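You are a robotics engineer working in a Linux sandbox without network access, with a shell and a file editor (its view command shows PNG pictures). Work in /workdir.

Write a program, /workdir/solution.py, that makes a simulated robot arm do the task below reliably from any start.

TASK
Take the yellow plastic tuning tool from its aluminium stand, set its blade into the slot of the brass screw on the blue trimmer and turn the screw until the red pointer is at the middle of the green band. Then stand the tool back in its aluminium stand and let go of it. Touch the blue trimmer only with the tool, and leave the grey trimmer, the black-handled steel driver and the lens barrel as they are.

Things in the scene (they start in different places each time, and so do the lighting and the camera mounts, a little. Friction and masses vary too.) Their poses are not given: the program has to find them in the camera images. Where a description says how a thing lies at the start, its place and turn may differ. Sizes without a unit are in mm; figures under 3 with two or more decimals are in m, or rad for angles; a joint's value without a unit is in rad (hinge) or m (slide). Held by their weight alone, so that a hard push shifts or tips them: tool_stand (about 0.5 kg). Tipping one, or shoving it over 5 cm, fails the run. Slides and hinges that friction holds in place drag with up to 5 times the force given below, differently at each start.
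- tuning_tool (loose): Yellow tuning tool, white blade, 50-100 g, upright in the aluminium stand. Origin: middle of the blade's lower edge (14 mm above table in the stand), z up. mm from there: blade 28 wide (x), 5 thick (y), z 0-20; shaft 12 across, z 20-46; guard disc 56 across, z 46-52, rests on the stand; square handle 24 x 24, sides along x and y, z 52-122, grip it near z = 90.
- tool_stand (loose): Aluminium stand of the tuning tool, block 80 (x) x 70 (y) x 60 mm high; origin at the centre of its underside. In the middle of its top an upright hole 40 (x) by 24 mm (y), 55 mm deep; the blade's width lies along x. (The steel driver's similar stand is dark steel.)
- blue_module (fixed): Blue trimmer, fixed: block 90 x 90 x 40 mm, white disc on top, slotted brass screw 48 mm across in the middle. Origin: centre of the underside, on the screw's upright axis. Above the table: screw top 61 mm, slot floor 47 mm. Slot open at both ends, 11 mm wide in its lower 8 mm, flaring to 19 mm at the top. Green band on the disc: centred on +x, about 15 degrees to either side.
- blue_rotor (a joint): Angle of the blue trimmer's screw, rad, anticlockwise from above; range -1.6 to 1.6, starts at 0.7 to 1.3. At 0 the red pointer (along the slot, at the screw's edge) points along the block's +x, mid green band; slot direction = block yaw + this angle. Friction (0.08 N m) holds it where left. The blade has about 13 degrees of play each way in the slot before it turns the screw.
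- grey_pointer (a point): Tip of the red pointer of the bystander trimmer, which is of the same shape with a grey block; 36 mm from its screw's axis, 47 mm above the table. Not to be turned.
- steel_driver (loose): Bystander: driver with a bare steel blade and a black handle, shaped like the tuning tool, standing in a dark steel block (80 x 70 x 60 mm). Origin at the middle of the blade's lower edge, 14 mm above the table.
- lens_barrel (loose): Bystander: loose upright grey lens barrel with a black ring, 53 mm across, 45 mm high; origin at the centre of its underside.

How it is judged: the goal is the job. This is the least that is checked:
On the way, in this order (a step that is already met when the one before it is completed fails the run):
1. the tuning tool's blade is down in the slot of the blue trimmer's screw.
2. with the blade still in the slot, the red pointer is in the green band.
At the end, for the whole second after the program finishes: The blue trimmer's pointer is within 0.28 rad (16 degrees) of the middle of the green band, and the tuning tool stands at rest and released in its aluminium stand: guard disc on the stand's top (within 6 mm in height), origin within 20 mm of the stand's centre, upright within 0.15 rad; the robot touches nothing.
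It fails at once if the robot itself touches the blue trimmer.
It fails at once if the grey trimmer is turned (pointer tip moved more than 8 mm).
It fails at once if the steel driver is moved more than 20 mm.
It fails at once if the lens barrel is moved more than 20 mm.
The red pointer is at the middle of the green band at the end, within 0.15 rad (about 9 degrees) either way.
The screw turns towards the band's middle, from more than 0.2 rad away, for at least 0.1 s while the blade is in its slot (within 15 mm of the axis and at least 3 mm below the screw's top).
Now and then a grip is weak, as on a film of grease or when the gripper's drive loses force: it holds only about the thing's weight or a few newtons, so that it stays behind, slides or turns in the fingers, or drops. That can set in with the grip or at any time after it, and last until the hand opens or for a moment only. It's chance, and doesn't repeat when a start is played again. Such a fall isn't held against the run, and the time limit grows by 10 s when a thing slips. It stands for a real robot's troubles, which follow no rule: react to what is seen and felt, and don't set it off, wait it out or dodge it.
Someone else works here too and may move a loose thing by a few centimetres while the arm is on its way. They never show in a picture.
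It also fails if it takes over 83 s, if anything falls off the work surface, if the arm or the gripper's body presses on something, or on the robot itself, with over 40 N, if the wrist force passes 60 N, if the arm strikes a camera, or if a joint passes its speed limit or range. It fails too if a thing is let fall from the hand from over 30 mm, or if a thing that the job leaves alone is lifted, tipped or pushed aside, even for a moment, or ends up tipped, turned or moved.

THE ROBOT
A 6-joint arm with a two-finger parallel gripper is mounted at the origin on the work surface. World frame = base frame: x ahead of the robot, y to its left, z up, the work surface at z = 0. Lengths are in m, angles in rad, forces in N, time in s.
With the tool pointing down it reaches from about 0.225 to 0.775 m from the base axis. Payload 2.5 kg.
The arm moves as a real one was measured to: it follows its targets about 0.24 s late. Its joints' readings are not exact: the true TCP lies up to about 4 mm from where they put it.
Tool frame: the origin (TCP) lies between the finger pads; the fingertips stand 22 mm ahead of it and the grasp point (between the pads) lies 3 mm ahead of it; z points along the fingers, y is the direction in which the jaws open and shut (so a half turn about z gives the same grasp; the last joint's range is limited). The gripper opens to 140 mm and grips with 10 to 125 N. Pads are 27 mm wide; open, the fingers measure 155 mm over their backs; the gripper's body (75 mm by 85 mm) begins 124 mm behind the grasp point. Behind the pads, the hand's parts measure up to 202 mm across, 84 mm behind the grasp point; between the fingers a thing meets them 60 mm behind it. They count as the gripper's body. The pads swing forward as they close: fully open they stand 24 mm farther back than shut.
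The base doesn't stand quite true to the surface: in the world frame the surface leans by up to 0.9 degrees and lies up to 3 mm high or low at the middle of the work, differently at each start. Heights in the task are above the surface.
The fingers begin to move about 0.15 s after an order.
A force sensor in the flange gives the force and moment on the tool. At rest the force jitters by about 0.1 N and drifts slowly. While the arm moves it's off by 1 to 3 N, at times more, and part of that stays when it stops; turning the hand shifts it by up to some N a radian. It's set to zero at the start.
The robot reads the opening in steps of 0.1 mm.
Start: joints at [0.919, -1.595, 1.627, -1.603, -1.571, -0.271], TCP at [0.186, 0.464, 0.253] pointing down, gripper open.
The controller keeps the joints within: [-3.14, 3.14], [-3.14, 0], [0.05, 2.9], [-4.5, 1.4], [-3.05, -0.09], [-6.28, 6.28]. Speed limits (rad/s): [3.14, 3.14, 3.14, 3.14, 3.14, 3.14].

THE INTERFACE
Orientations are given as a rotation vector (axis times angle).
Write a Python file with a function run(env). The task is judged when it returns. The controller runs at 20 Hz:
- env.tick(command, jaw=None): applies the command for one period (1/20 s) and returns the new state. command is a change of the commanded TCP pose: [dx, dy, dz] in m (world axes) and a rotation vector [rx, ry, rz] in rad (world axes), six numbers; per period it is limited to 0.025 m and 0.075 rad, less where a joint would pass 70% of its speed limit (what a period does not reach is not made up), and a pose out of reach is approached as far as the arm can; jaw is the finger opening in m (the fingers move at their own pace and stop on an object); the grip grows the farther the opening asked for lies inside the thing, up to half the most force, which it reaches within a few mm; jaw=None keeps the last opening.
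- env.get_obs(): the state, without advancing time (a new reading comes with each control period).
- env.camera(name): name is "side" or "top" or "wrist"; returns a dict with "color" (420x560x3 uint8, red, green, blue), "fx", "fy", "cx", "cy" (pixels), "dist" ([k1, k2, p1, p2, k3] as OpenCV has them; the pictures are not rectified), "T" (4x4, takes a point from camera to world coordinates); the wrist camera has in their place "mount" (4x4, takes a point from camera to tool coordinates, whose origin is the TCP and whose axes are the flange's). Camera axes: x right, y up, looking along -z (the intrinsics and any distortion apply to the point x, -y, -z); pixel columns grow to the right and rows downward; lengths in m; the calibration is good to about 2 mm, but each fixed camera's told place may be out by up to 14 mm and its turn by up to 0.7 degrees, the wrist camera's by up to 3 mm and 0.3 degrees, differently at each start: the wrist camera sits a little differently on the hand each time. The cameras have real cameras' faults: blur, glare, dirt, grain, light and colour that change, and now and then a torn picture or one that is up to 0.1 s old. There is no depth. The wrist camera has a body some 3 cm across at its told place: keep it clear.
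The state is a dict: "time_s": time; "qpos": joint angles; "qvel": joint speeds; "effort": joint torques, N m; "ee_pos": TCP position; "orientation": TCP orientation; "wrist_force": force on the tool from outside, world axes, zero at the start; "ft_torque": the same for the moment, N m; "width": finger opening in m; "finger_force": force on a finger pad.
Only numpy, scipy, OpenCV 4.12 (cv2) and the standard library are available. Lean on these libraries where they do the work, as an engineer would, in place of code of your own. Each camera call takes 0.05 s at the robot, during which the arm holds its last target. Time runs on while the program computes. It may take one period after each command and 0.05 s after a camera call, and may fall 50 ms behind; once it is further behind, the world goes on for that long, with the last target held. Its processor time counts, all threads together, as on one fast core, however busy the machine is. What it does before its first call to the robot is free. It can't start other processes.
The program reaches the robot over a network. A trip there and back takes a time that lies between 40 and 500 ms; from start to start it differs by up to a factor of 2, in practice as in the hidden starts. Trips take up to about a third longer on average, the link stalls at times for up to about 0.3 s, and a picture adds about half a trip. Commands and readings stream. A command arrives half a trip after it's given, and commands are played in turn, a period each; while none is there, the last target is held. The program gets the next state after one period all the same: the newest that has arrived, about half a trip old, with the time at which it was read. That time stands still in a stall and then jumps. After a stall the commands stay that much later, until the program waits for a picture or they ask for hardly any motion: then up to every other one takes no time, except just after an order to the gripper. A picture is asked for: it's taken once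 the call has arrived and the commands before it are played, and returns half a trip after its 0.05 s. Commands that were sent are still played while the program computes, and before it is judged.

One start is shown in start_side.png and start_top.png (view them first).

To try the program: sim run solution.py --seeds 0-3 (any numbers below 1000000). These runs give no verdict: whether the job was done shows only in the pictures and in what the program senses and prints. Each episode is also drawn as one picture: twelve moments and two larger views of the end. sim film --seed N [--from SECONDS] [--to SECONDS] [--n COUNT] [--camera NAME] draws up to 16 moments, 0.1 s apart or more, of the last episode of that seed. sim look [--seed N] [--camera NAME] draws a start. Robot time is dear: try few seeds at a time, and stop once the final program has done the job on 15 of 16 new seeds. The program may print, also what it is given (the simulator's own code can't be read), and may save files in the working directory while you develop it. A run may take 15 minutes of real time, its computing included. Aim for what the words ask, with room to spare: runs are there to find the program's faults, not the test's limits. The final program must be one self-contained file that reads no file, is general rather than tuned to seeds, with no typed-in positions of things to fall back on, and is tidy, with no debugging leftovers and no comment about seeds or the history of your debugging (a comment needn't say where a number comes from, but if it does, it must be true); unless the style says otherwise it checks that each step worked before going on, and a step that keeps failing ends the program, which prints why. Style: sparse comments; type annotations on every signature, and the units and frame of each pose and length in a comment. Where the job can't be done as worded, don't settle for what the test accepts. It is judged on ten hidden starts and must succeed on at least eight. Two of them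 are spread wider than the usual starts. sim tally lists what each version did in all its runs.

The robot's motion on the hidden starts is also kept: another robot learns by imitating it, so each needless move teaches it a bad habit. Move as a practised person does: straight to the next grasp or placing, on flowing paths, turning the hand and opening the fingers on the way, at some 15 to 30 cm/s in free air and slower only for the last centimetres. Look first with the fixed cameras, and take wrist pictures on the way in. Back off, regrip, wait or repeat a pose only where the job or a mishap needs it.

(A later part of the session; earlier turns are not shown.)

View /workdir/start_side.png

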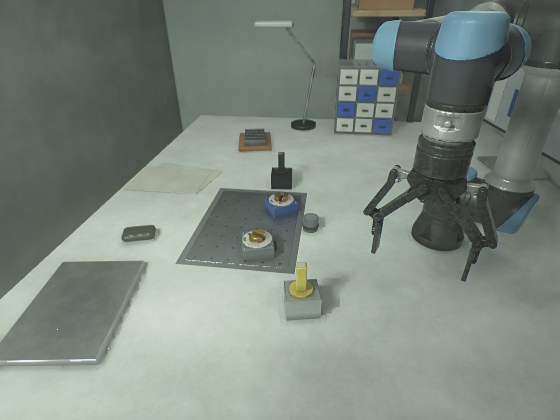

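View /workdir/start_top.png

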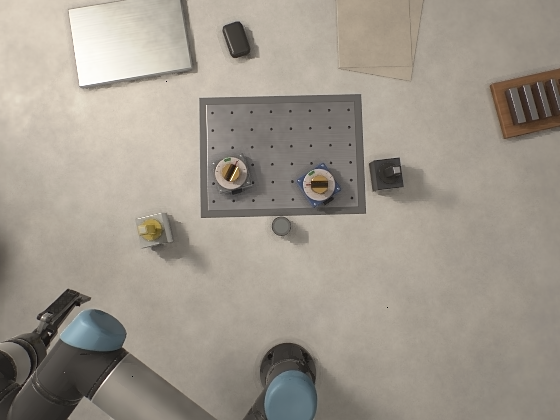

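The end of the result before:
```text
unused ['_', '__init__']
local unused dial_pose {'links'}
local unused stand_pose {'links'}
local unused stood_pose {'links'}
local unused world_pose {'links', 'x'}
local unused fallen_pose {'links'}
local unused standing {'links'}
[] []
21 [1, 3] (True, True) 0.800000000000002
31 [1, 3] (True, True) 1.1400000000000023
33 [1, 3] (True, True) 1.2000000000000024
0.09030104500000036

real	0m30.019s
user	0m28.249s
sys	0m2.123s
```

```bash
cd /workdir && md5sum solution.py && sim run solution.py --seeds 100-103
```

```text
2fdf711719c16804fce2061a15b38fa2  solution.py
seed 100: ran (20.28 s, 0.51 s of it while the program computed)
  peaks (forces smoothed over 0.04 s; joint_speed as a share of its limit): {'wrist_N': 6.22, 'joint_speed': 0.36}
  printed:
    Done: pointer seen -0.00 rad off the band's middle, tool back in its stand.
seed 101: ran (25.51 s, 0.25 s of it while the program computed)
  peaks (forces smoothed over 0.04 s; joint_speed as a share of its limit): {'wrist_N': 7.34, 'joint_speed': 0.27}
  printed:
    The grip has weakened; setting the tool down to grip again.
    Done: pointer seen +0.02 rad off the band's middle, tool back in its stand.
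seed 102: ran (22.47 s, 0.53 s of it while the program computed)
  peaks (forces smoothed over 0.04 s; joint_speed as a share of its limit): {'wrist_N': 9.82, 'joint_speed': 0.29}
  printed:
    Done: pointer seen -0.01 rad off the band's middle, tool back in its stand.
seed 103: ran (19.57 s, 0.6 s of it while the program computed)
  peaks (forces smoothed over 0.04 s; joint_speed as a share of its limit): {'wrist_N': 8.03, 'joint_speed': 0.48}
  printed:
    Done: pointer seen +0.01 rad off the band's middle, tool back in its stand.
seed 100 drawn, picture: /workdir/pics/film_23_100.png
seed 101 drawn, picture: /workdir/pics/film_23_101.png
seed 102 drawn, picture: /workdir/pics/film_23_102.png
seed 103 drawn, picture: /workdir/pics/film_23_103.png
4 run
```

View /workdir/pics/film_23_100.png

View /workdir/pics/film_23_101.png

View /workdir/pics/film_23_102.png

View /workdir/pics/film_23_103.png

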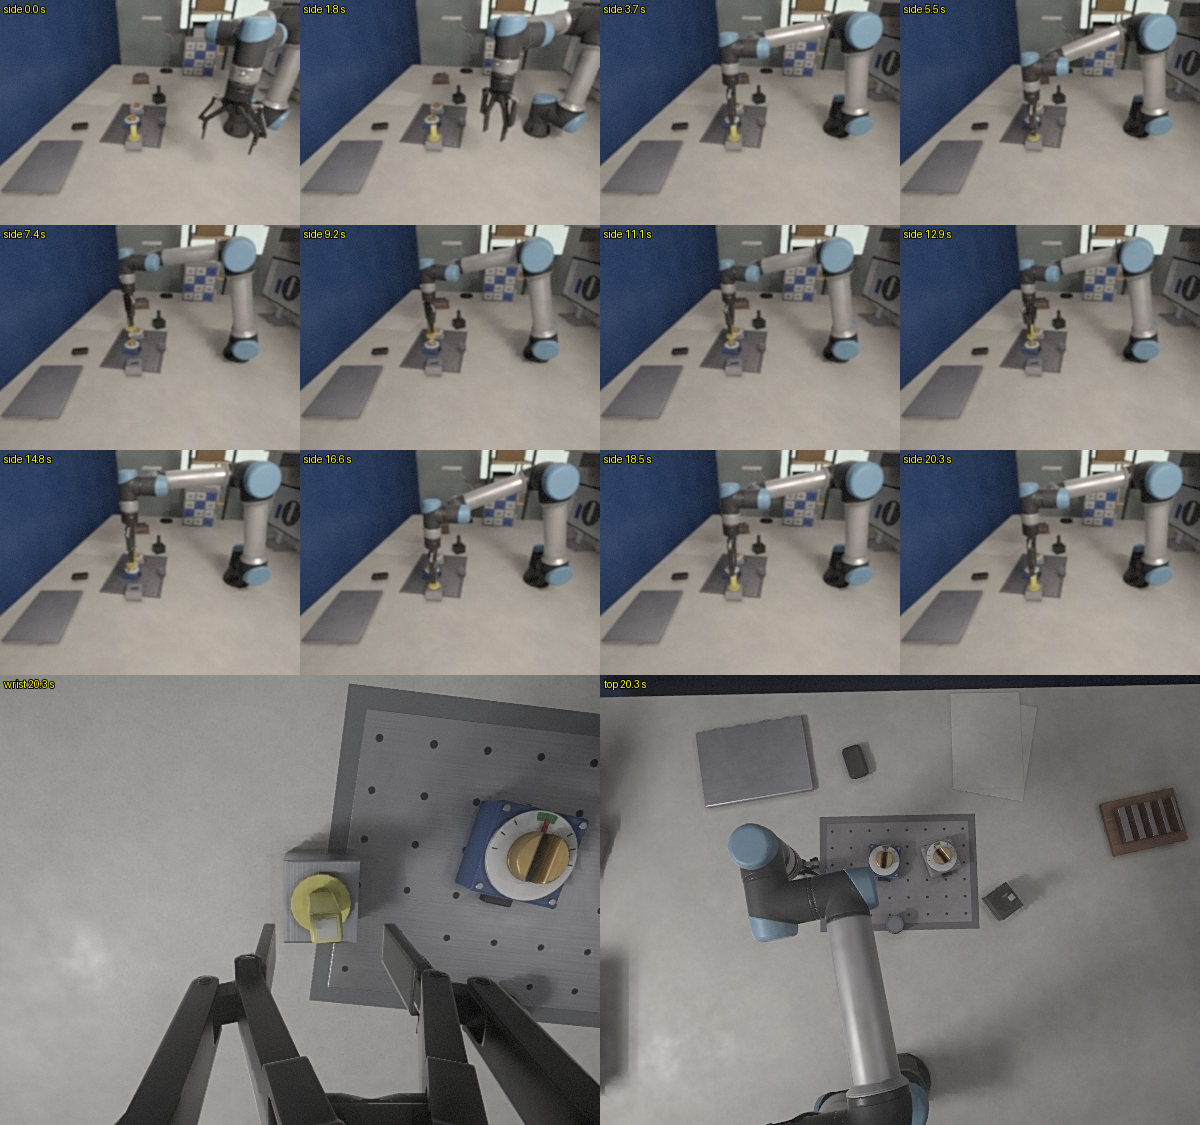

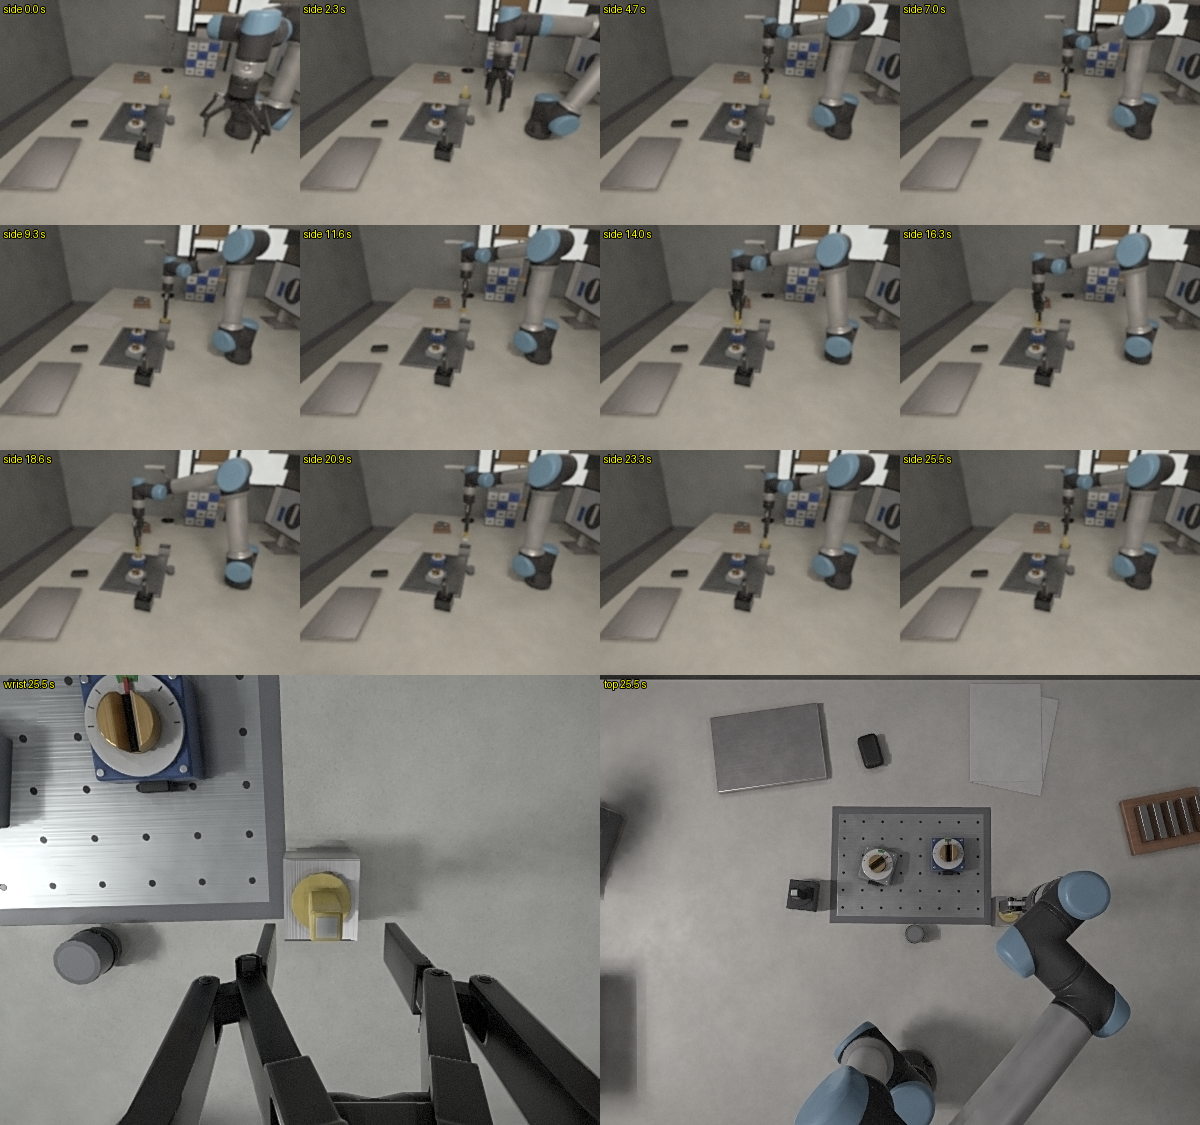

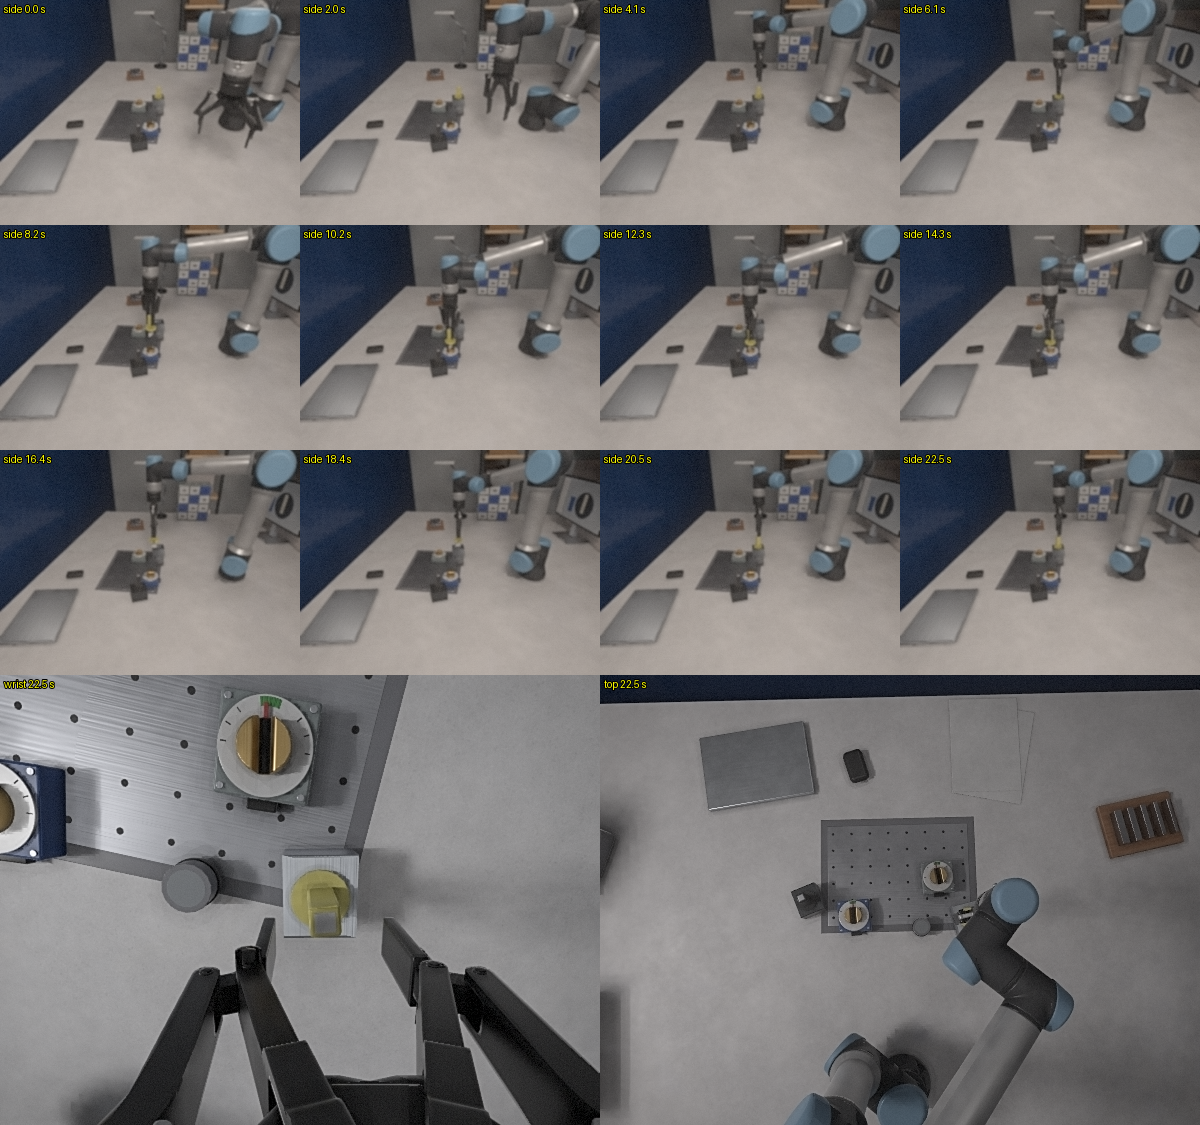

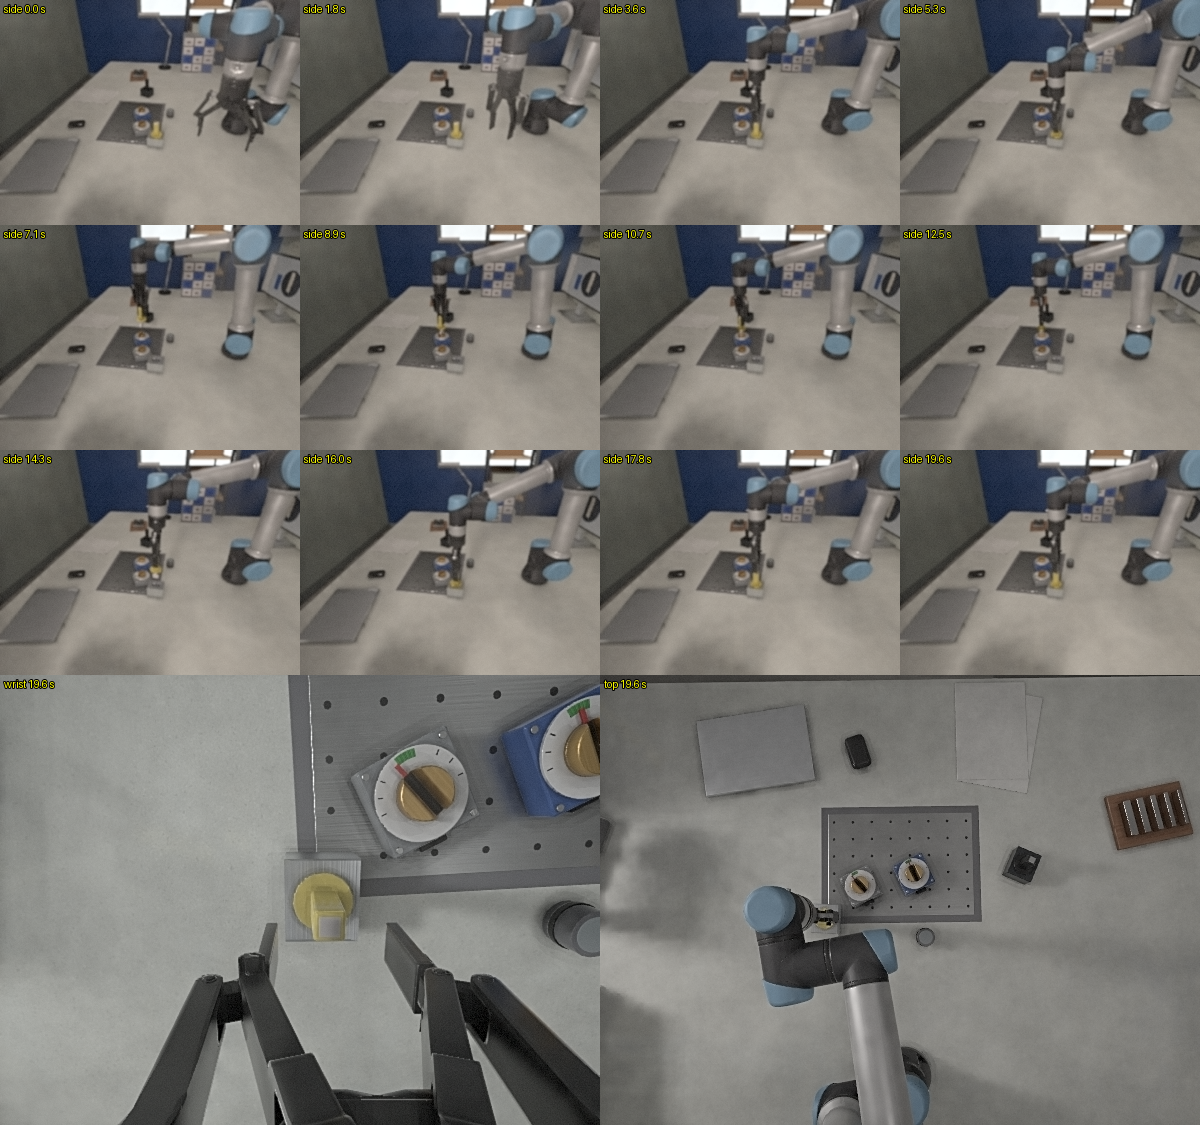

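```bash
cd /workdir && sim run solution.py --seeds 104-107
```

```text
seed 104: ran (23.45 s, 0.46 s of it while the program computed)
  peaks (forces smoothed over 0.04 s; joint_speed as a share of its limit): {'wrist_N': 5.72, 'joint_speed': 0.33}
  printed:
    Done: pointer seen +0.01 rad off the band's middle, tool back in its stand.
seed 105: ran (22.94 s, 0.08 s of it while the program computed)
  peaks (forces smoothed over 0.04 s; joint_speed as a share of its limit): {'wrist_N': 6.24, 'joint_speed': 0.26}
  printed:
    Done: pointer seen +0.06 rad off the band's middle, tool back in its stand.
seed 106: ran (21.59 s, 0.52 s of it while the program computed)
  peaks (forces smoothed over 0.04 s; joint_speed as a share of its limit): {'wrist_N': 4.55, 'joint_speed': 0.25}
  printed:
    Done: pointer seen +0.02 rad off the band's middle, tool back in its stand.
seed 107: ran (24.23 s, 0.53 s of it while the program computed)
  peaks (forces smoothed over 0.04 s; joint_speed as a share of its limit): {'wrist_N': 5.2, 'joint_speed': 0.51}
  printed:
    The tool has slipped 7 mm in the fingers.
    Done: pointer seen +0.05 rad off the band's middle, tool back in its stand.
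seed 104 drawn, picture: /workdir/pics/film_27_104.png
seed 105 drawn, picture: /workdir/pics/film_27_105.png
seed 106 drawn, picture: /workdir/pics/film_27_106.png
seed 107 drawn, picture: /workdir/pics/film_27_107.png
4 run
```

View /workdir/pics/film_27_104.png

View /workdir/pics/film_27_105.png

View /workdir/pics/film_27_106.png

View /workdir/pics/film_27_107.png

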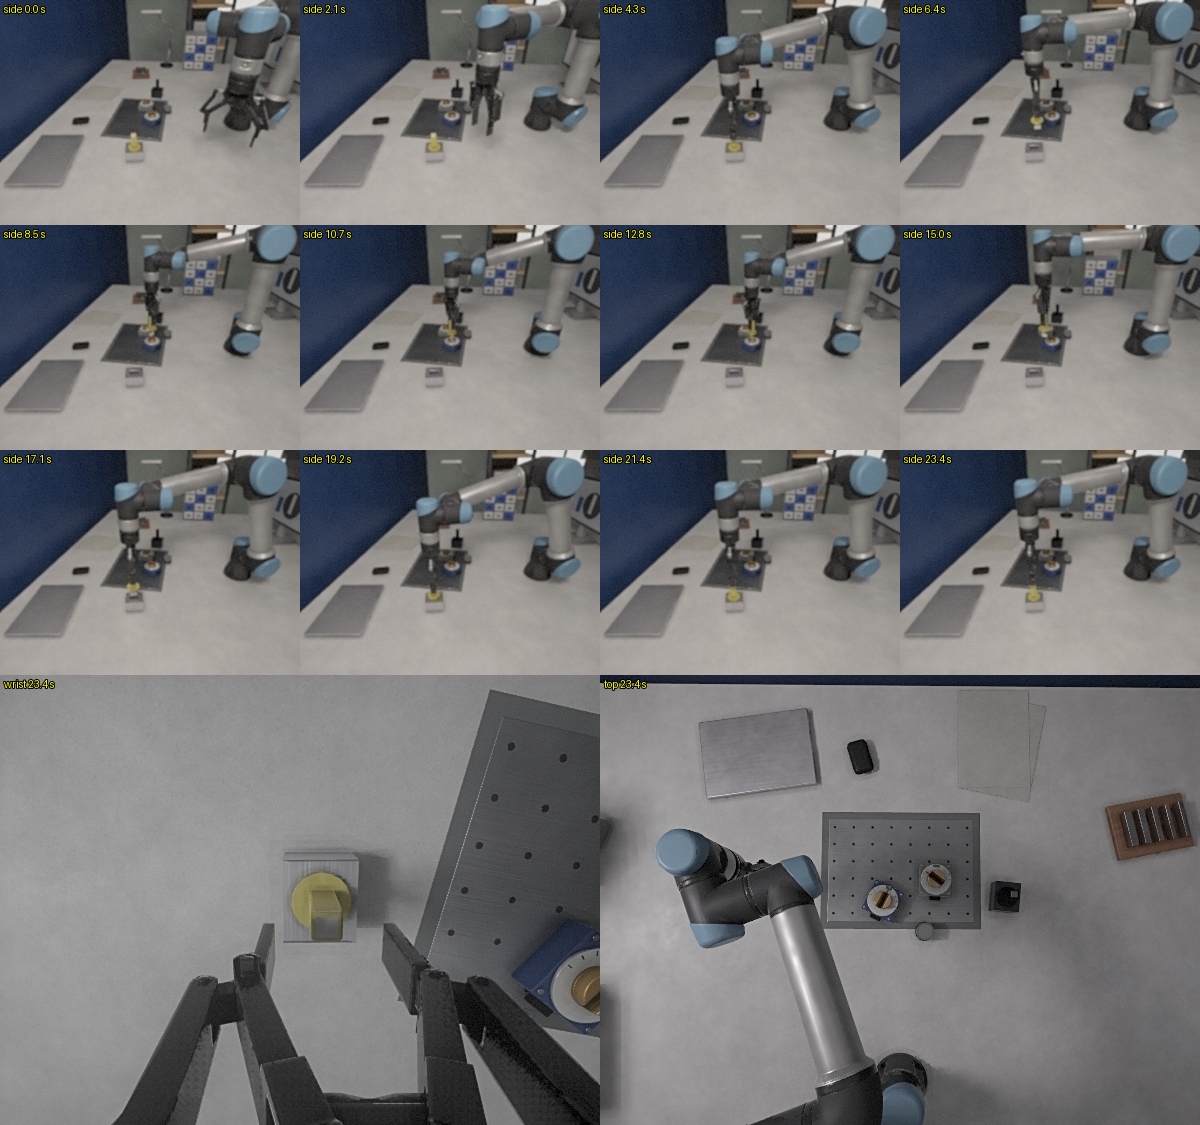

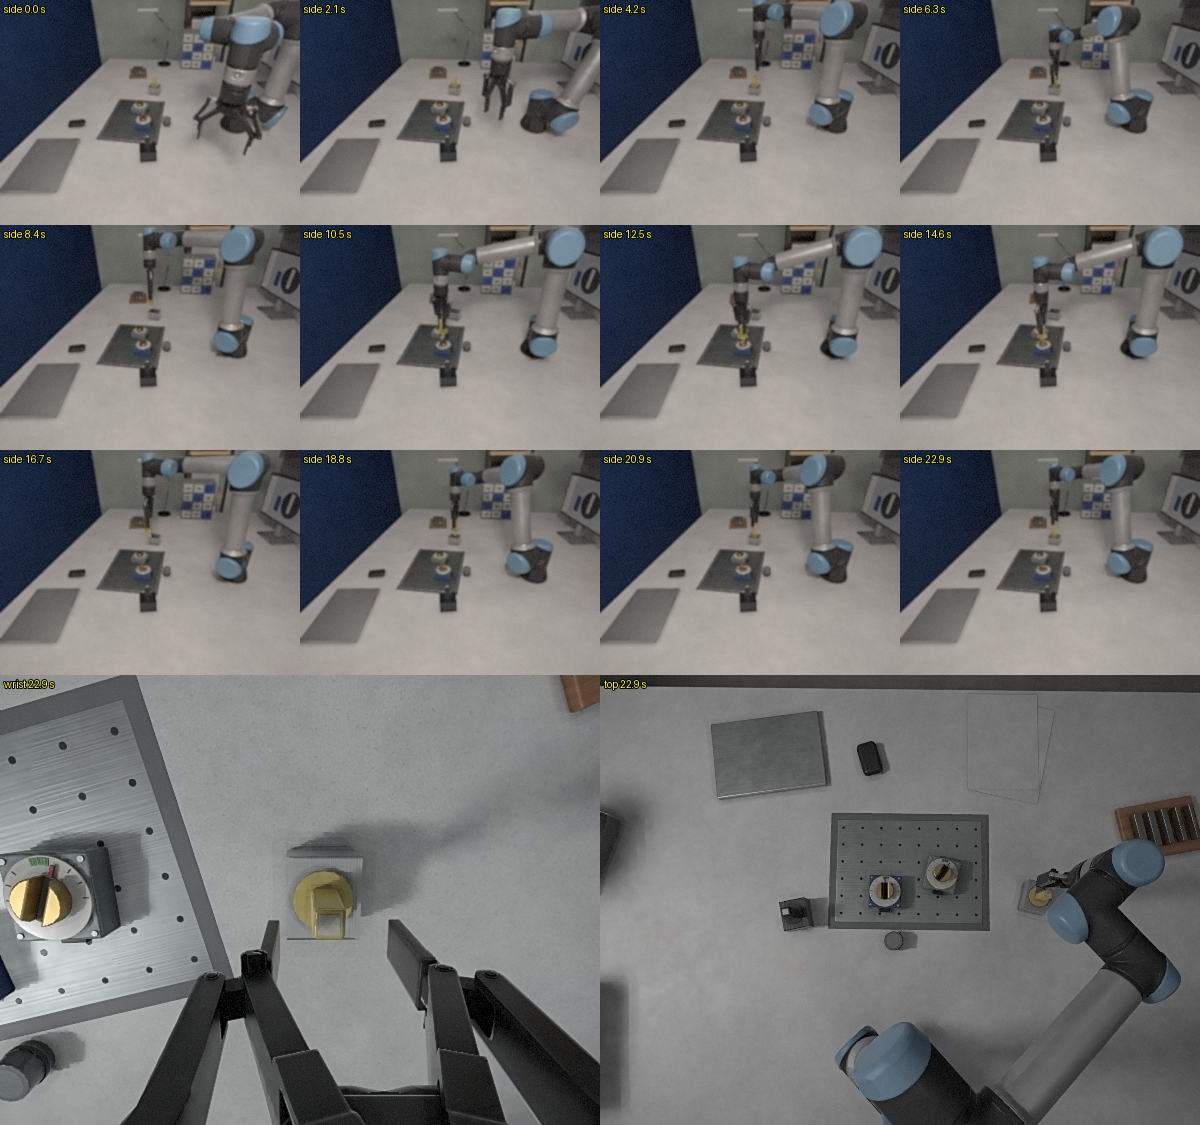

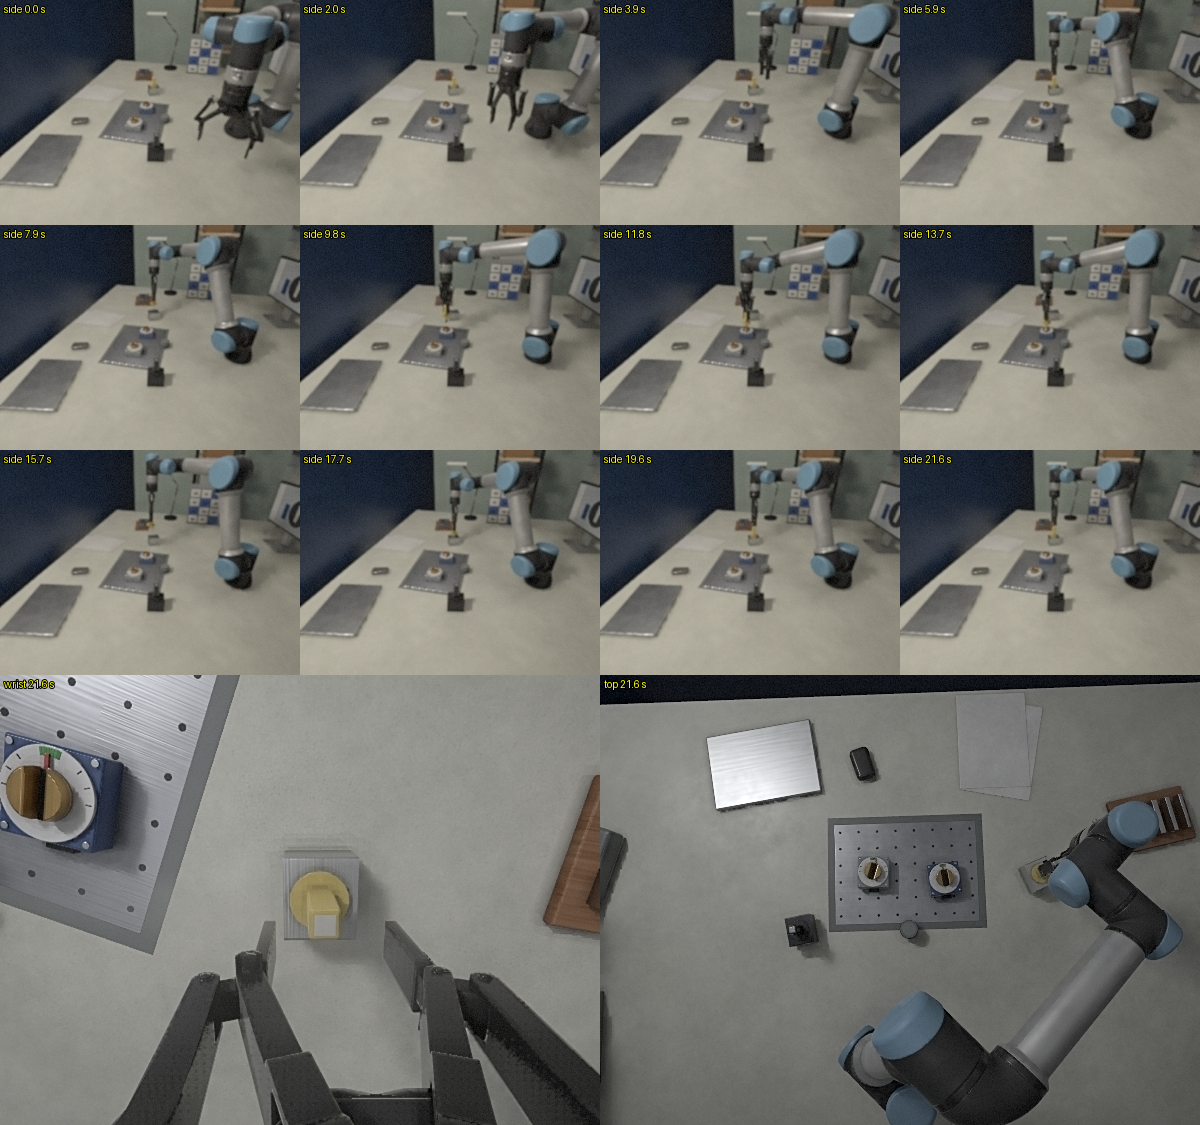

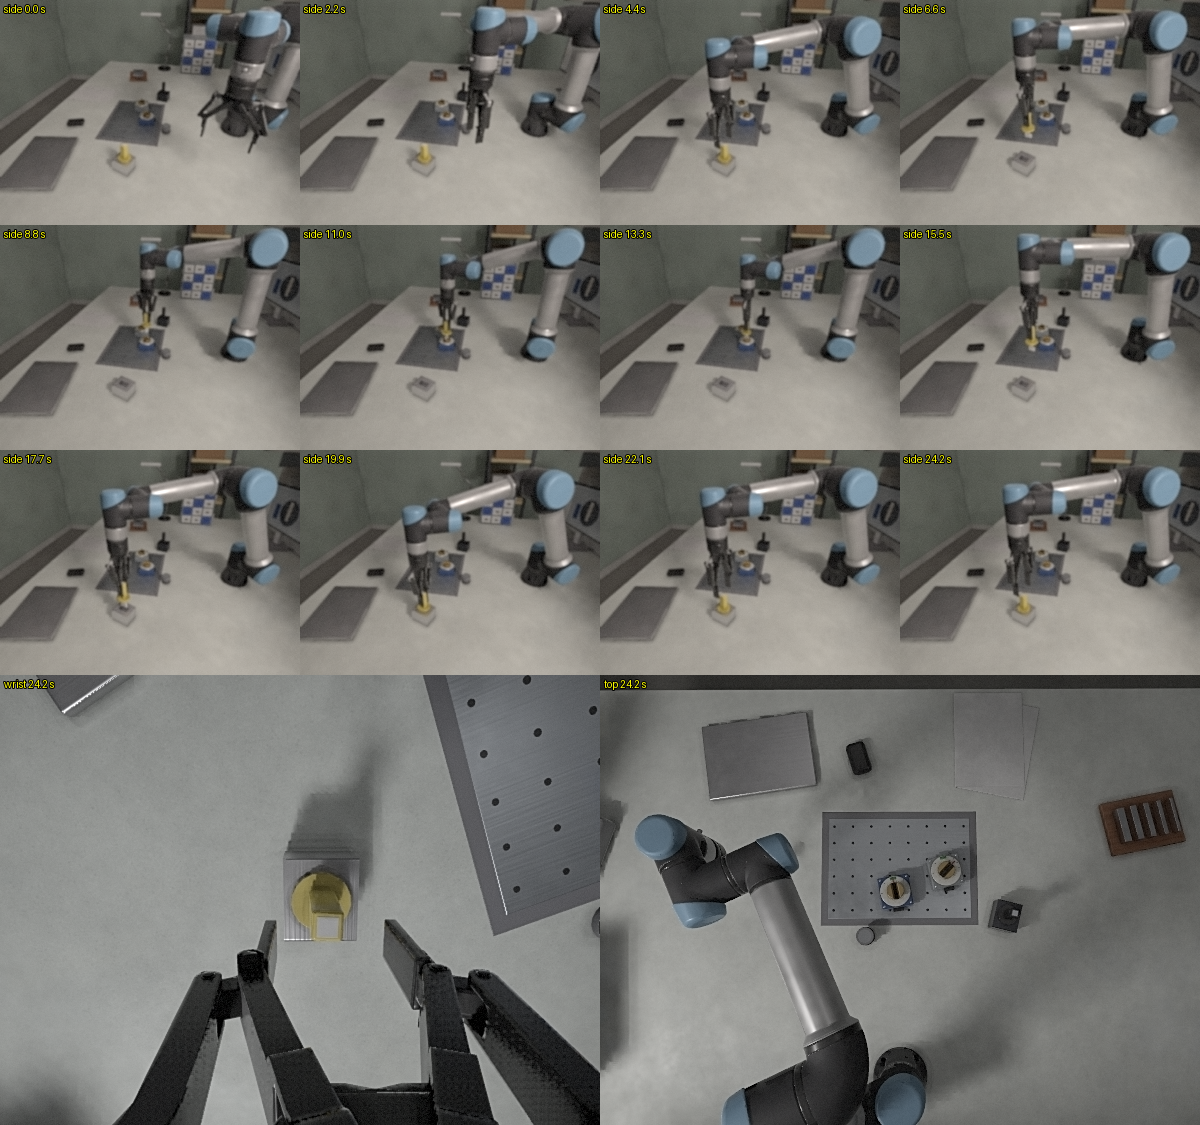

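```bash
cd /workdir && cat > dev/zoom_end.py <<'E'
import sys,cv2,numpy as np
tiles=[]
for a in sys.argv[1:]:
    f,x,y=a.split(',');im=cv2.imread(f'pics/{f}.png')
    t=cv2.resize(cv2.getRectSubPix(im,(50,50),(float(x),float(y))),(400,400),interpolation=cv2.INTER_CUBIC)
    t=np.clip(t*1.25,0,255).astype(np.uint8);cv2.putText(t,f,(5,18),0,.6,(0,255,255),2);tiles.append(t)
while len(tiles)%4: tiles.append(0*t)
cv2.imwrite('pics/zoom.png',np.vstack([np.hstack(tiles[i:i+4]) for i in range(0,len(tiles),4)]))
E
python3 dev/zoom_end.py film_23_102,854,915 film_27_104,882,899 film_27_105,884,891 film_27_107,895,889
```

View /workdir/pics/zoom.png

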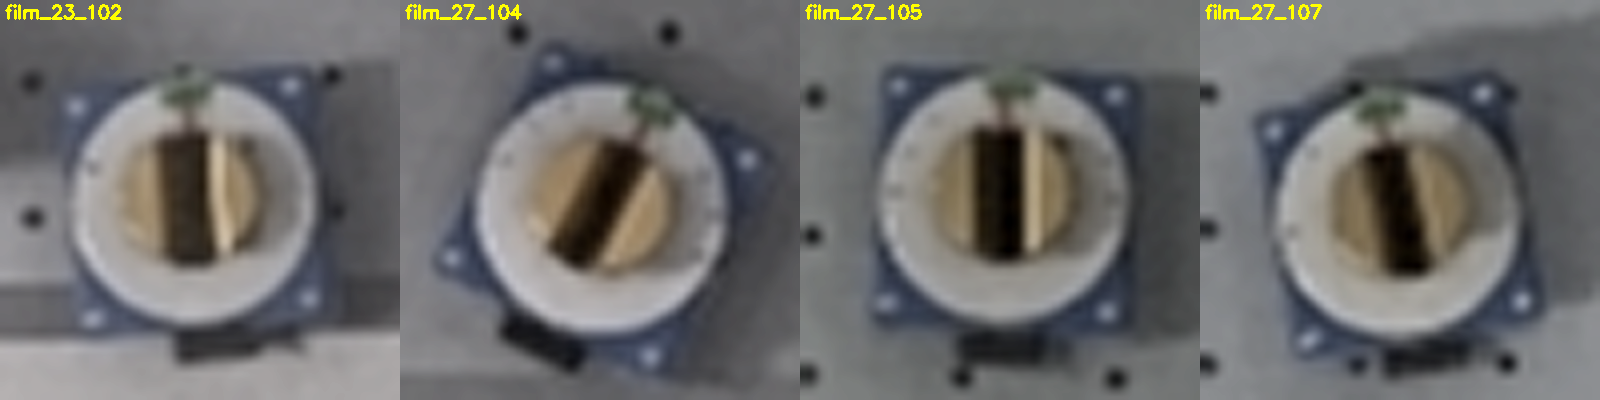

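```bash
cd /workdir && sim run solution.py --seeds 108-111
```

```text
seed 108: ran (19.61 s, 0.53 s of it while the program computed)
  peaks (forces smoothed over 0.04 s; joint_speed as a share of its limit): {'wrist_N': 8.81, 'joint_speed': 0.45}
  printed:
    Done: pointer seen -0.01 rad off the band's middle, tool back in its stand.
seed 109: ran (24.87 s, 0.33 s of it while the program computed)
  peaks (forces smoothed over 0.04 s; joint_speed as a share of its limit): {'wrist_N': 6.73, 'joint_speed': 0.32}
  printed:
    The grip has weakened; setting the tool down to grip again.
    The tool has slipped 25 mm in the fingers.
    Done: pointer seen +0.03 rad off the band's middle, tool back in its stand.
seed 110: ran (21.42 s, 0.62 s of it while the program computed)
  peaks (forces smoothed over 0.04 s; joint_speed as a share of its limit): {'wrist_N': 6.27, 'joint_speed': 0.47}
  printed:
    Done: pointer seen +0.04 rad off the band's middle, tool back in its stand.
seed 111: ran (22.35 s, 0.38 s of it while the program computed)
  peaks (forces smoothed over 0.04 s; joint_speed as a share of its limit): {'wrist_N': 8.5, 'joint_speed': 0.31}
  printed:
    Done: pointer seen +0.04 rad off the band's middle, tool back in its stand.
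seed 108 drawn, picture: /workdir/pics/film_31_108.png
seed 109 drawn, picture: /workdir/pics/film_31_109.png
seed 110 drawn, picture: /workdir/pics/film_31_110.png
seed 111 drawn, picture: /workdir/pics/film_31_111.png
4 run
```

View /workdir/pics/film_31_109.png

```bash
cd /workdir && python3 -c "
import cv2,numpy as np
cv2.imwrite('pics/ends.png',np.vstack([cv2.imread(f'pics/film_31_{s}.png')[675:] for s in (108,110,111)]))"
```

View /workdir/pics/ends.png

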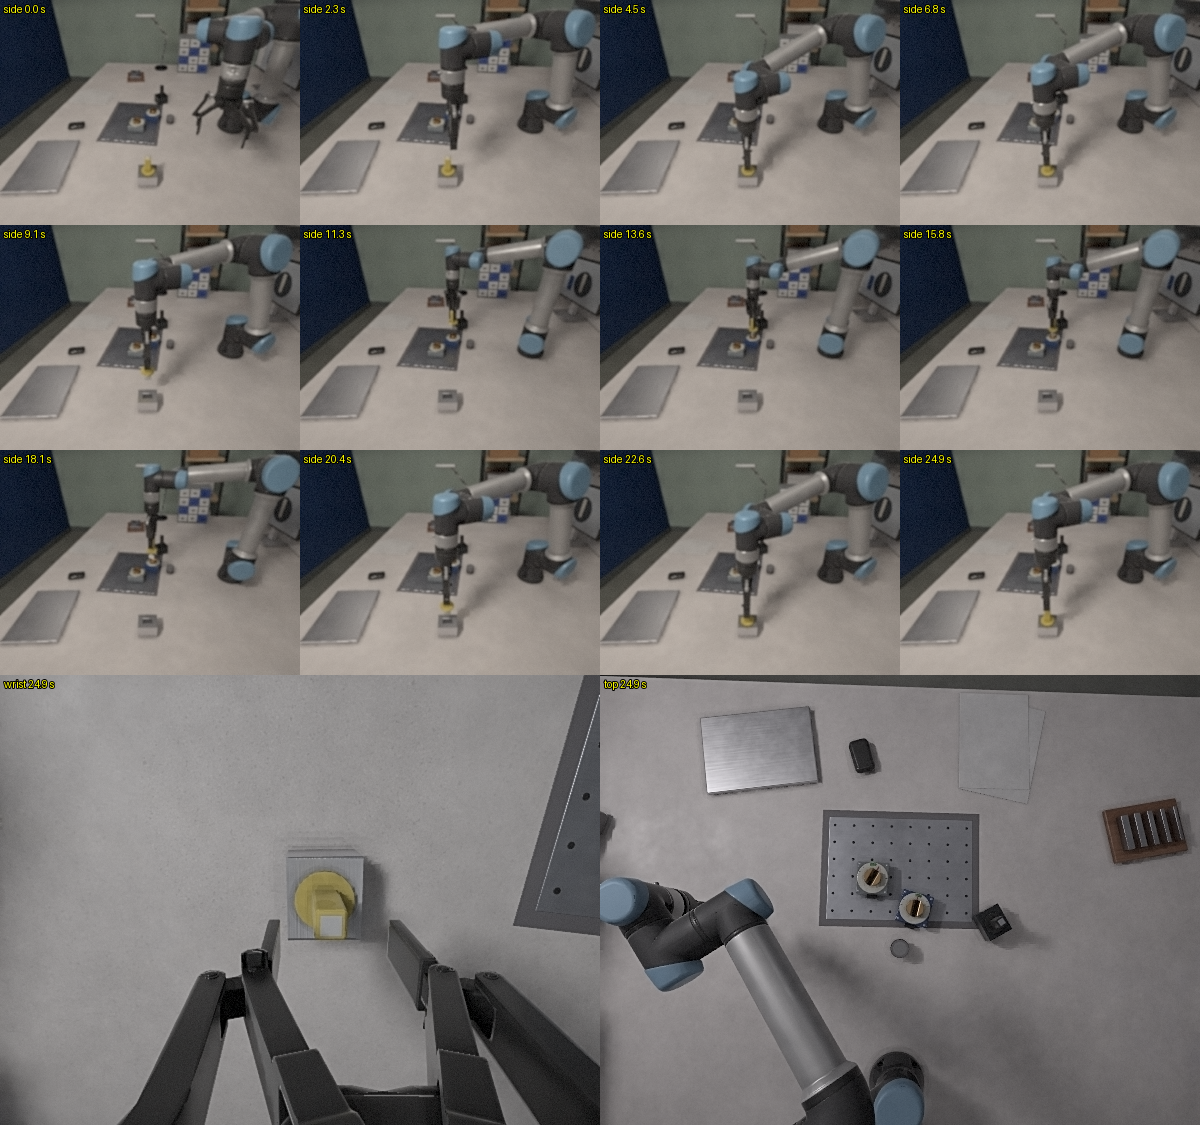

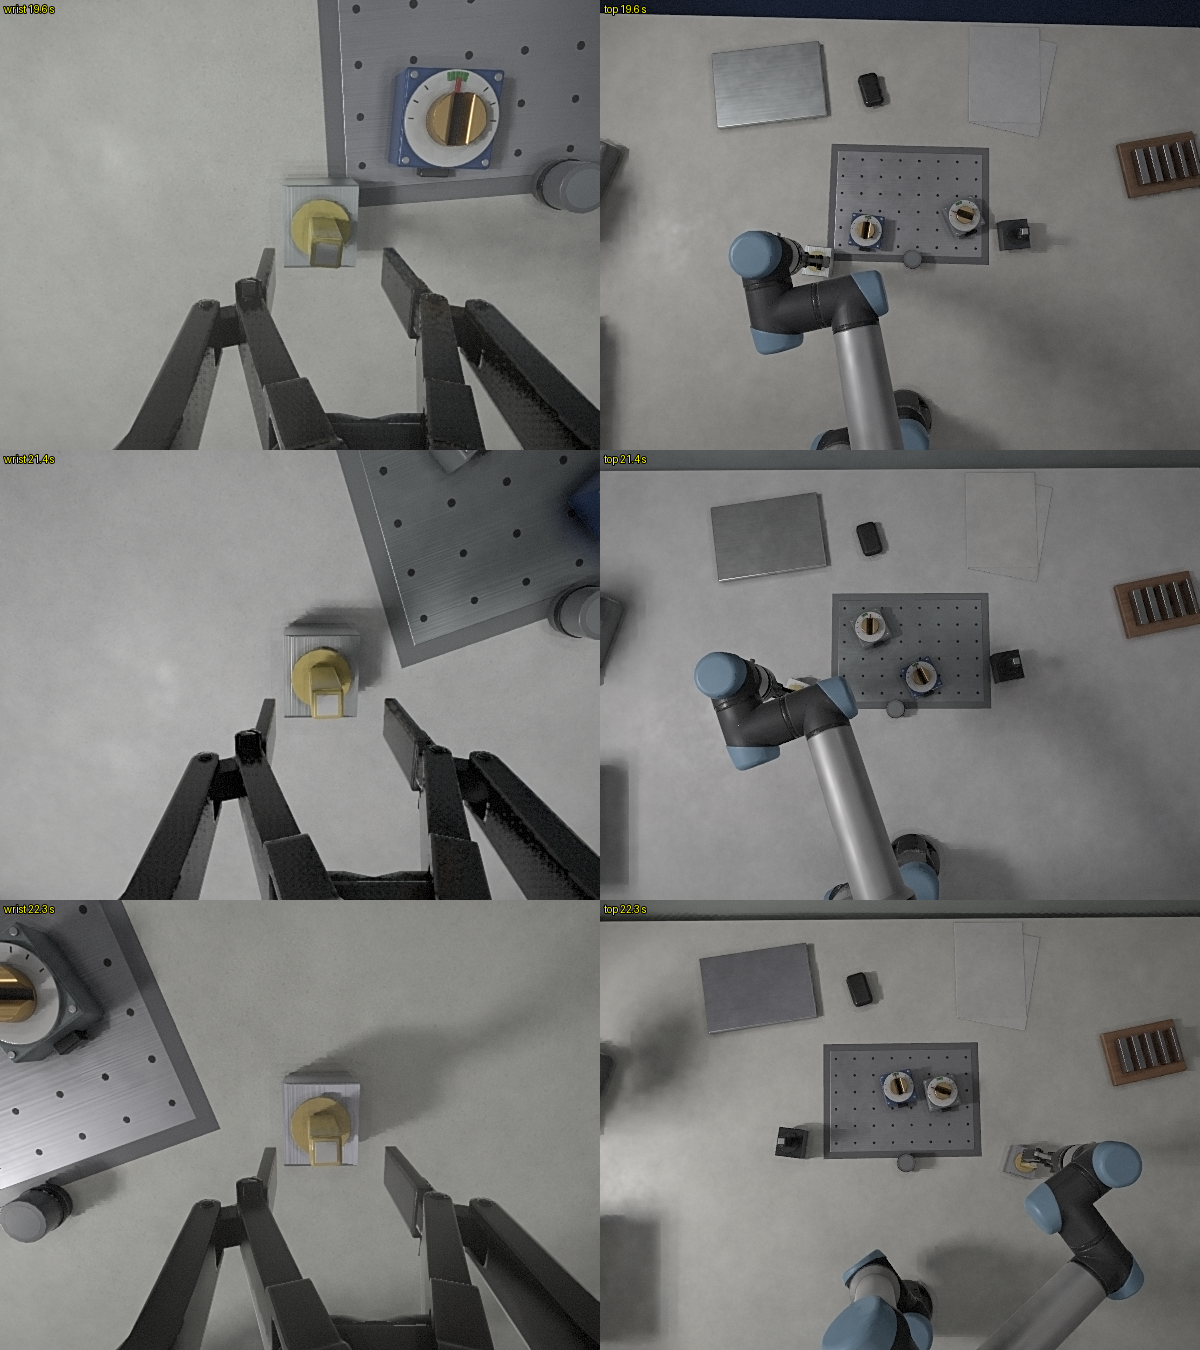

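```bash
cd /workdir && sim run solution.py --seeds 112-115
```

```text
seed 112: ran (19.56 s, 0.57 s of it while the program computed)
  peaks (forces smoothed over 0.04 s; joint_speed as a share of its limit): {'wrist_N': 10.0, 'joint_speed': 0.3}
  printed:
    Done: pointer seen +0.01 rad off the band's middle, tool back in its stand.
seed 113: ran (26.85 s, 0.48 s of it while the program computed)
  peaks (forces smoothed over 0.04 s; joint_speed as a share of its limit): {'wrist_N': 5.5, 'joint_speed': 0.25}
  printed:
    The grip has weakened; setting the tool down to grip again.
    The tool has slipped 5 mm in the fingers.
    Done: pointer seen +0.03 rad off the band's middle, tool back in its stand.
seed 114: ran (20.27 s, 0.51 s of it while the program computed)
  peaks (forces smoothed over 0.04 s; joint_speed as a share of its limit): {'wrist_N': 9.22, 'joint_speed': 0.31}
  printed:
    Done: pointer seen +0.04 rad off the band's middle, tool back in its stand.
seed 115: ran (22.65 s, 0.36 s of it while the program computed)
  peaks (forces smoothed over 0.04 s; joint_speed as a share of its limit): {'wrist_N': 6.55, 'joint_speed': 0.3}
  printed:
    Done: pointer seen +0.02 rad off the band's middle, tool back in its stand.
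seed 112 drawn, picture: /workdir/pics/film_35_112.png
seed 113 drawn, picture: /workdir/pics/film_35_113.png
seed 114 drawn, picture: /workdir/pics/film_35_114.png
seed 115 drawn, picture: /workdir/pics/film_35_115.png
4 run
```

```bash
cd /workdir && python3 -c "
import cv2,numpy as np
cv2.imwrite('pics/ends.png',np.vstack([cv2.imread(f'pics/film_35_{s}.png')[675:] for s in (112,113,114,115)]))"; md5sum solution.py; sim tally
```

View /workdir/pics/ends.png

```text
2fdf711719c16804fce2061a15b38fa2  solution.py
versions 1-7: 8 runs
version 8, dev/run.py: 1 runs, on seeds 12; peak wrist force 46 N, highest fall 0 mm, largest shift of a thing to be left alone 0 mm
version 9, dev/run.py: 1 runs, on seeds 18; peak wrist force 8 N, highest fall 0 mm, largest shift of a thing to be left alone 0 mm
version 10, dev/run.py: 1 runs, on seeds 19; peak wrist force 6 N, highest fall 0 mm, largest shift of a thing to be left alone 0 mm
version 11, dev/run.py: 1 runs, on seeds 71; peak wrist force 6 N, highest fall 0 mm, largest shift of a thing to be left alone 0 mm
version 12, dev/run.py: 1 runs, on seeds 10; peak wrist force 63 N, highest fall 106 mm, largest shift of a thing to be left alone 0 mm
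version 13, dev/run.py: 1 runs, on seeds 10; peak wrist force 11 N, highest fall 106 mm, largest shift of a thing to be left alone 2 mm
version 14, dev/run.py: 1 runs, on seeds 29; peak wrist force 16 N, highest fall 85 mm, largest shift of a thing to be left alone 0 mm
version 15, dev/run.py: 1 runs, on seeds 20; peak wrist force 6 N, highest fall 1 mm, largest shift of a thing to be left alone 0 mm
version 16, dev/run.py: 1 runs, on seeds 22; peak wrist force 23 N, highest fall 1 mm, largest shift of a thing to be left alone 0 mm
version 17, dev/run.py: 1 runs, on seeds 31; peak wrist force 18 N, highest fall 0 mm, largest shift of a thing to be left alone 0 mm
version 18, dev/run.py: 1 runs, on seeds 33; peak wrist force 6 N, highest fall 43 mm, largest shift of a thing to be left alone 0 mm
version 19, solution.py as it stands: 16 runs, on seeds 100-115; peak wrist force 10 N, highest fall 1 mm, largest shift of a thing to be left alone 0 mm
```

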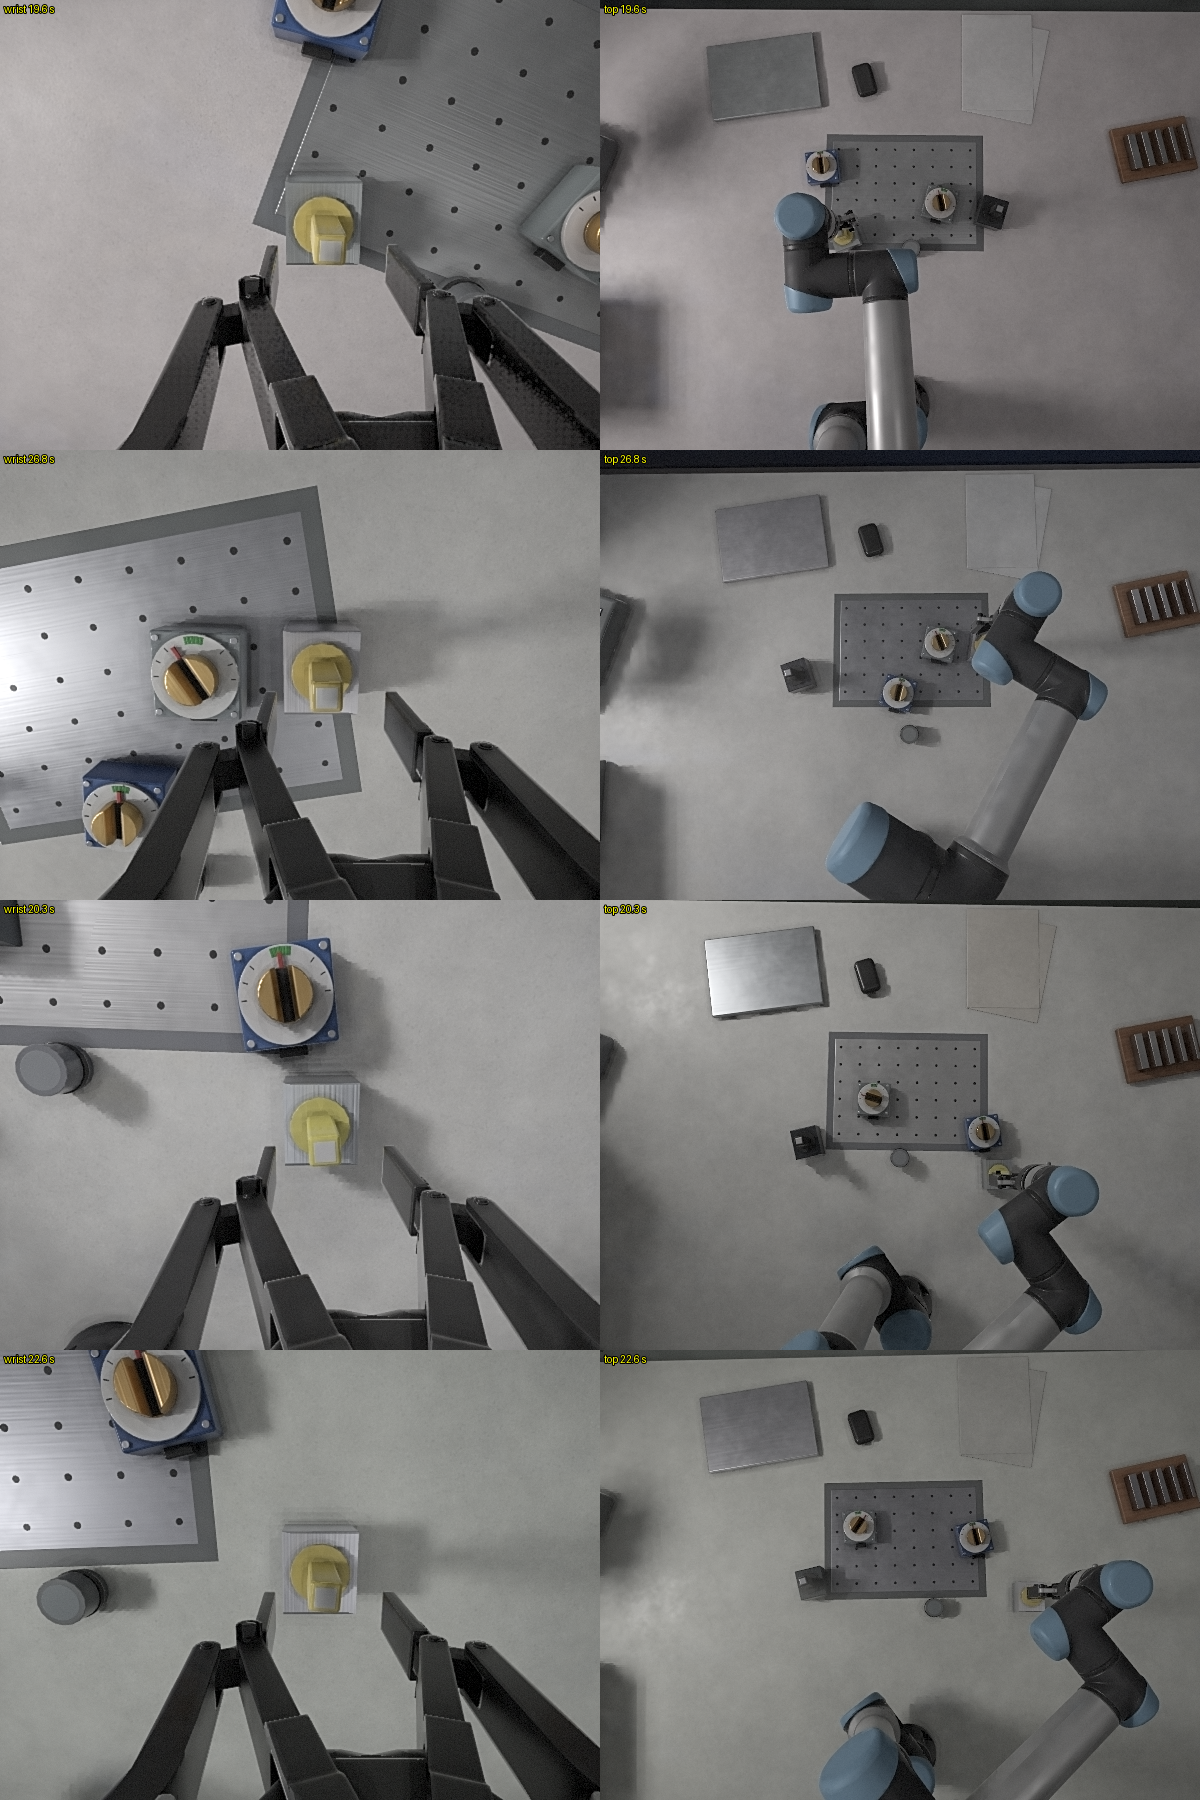

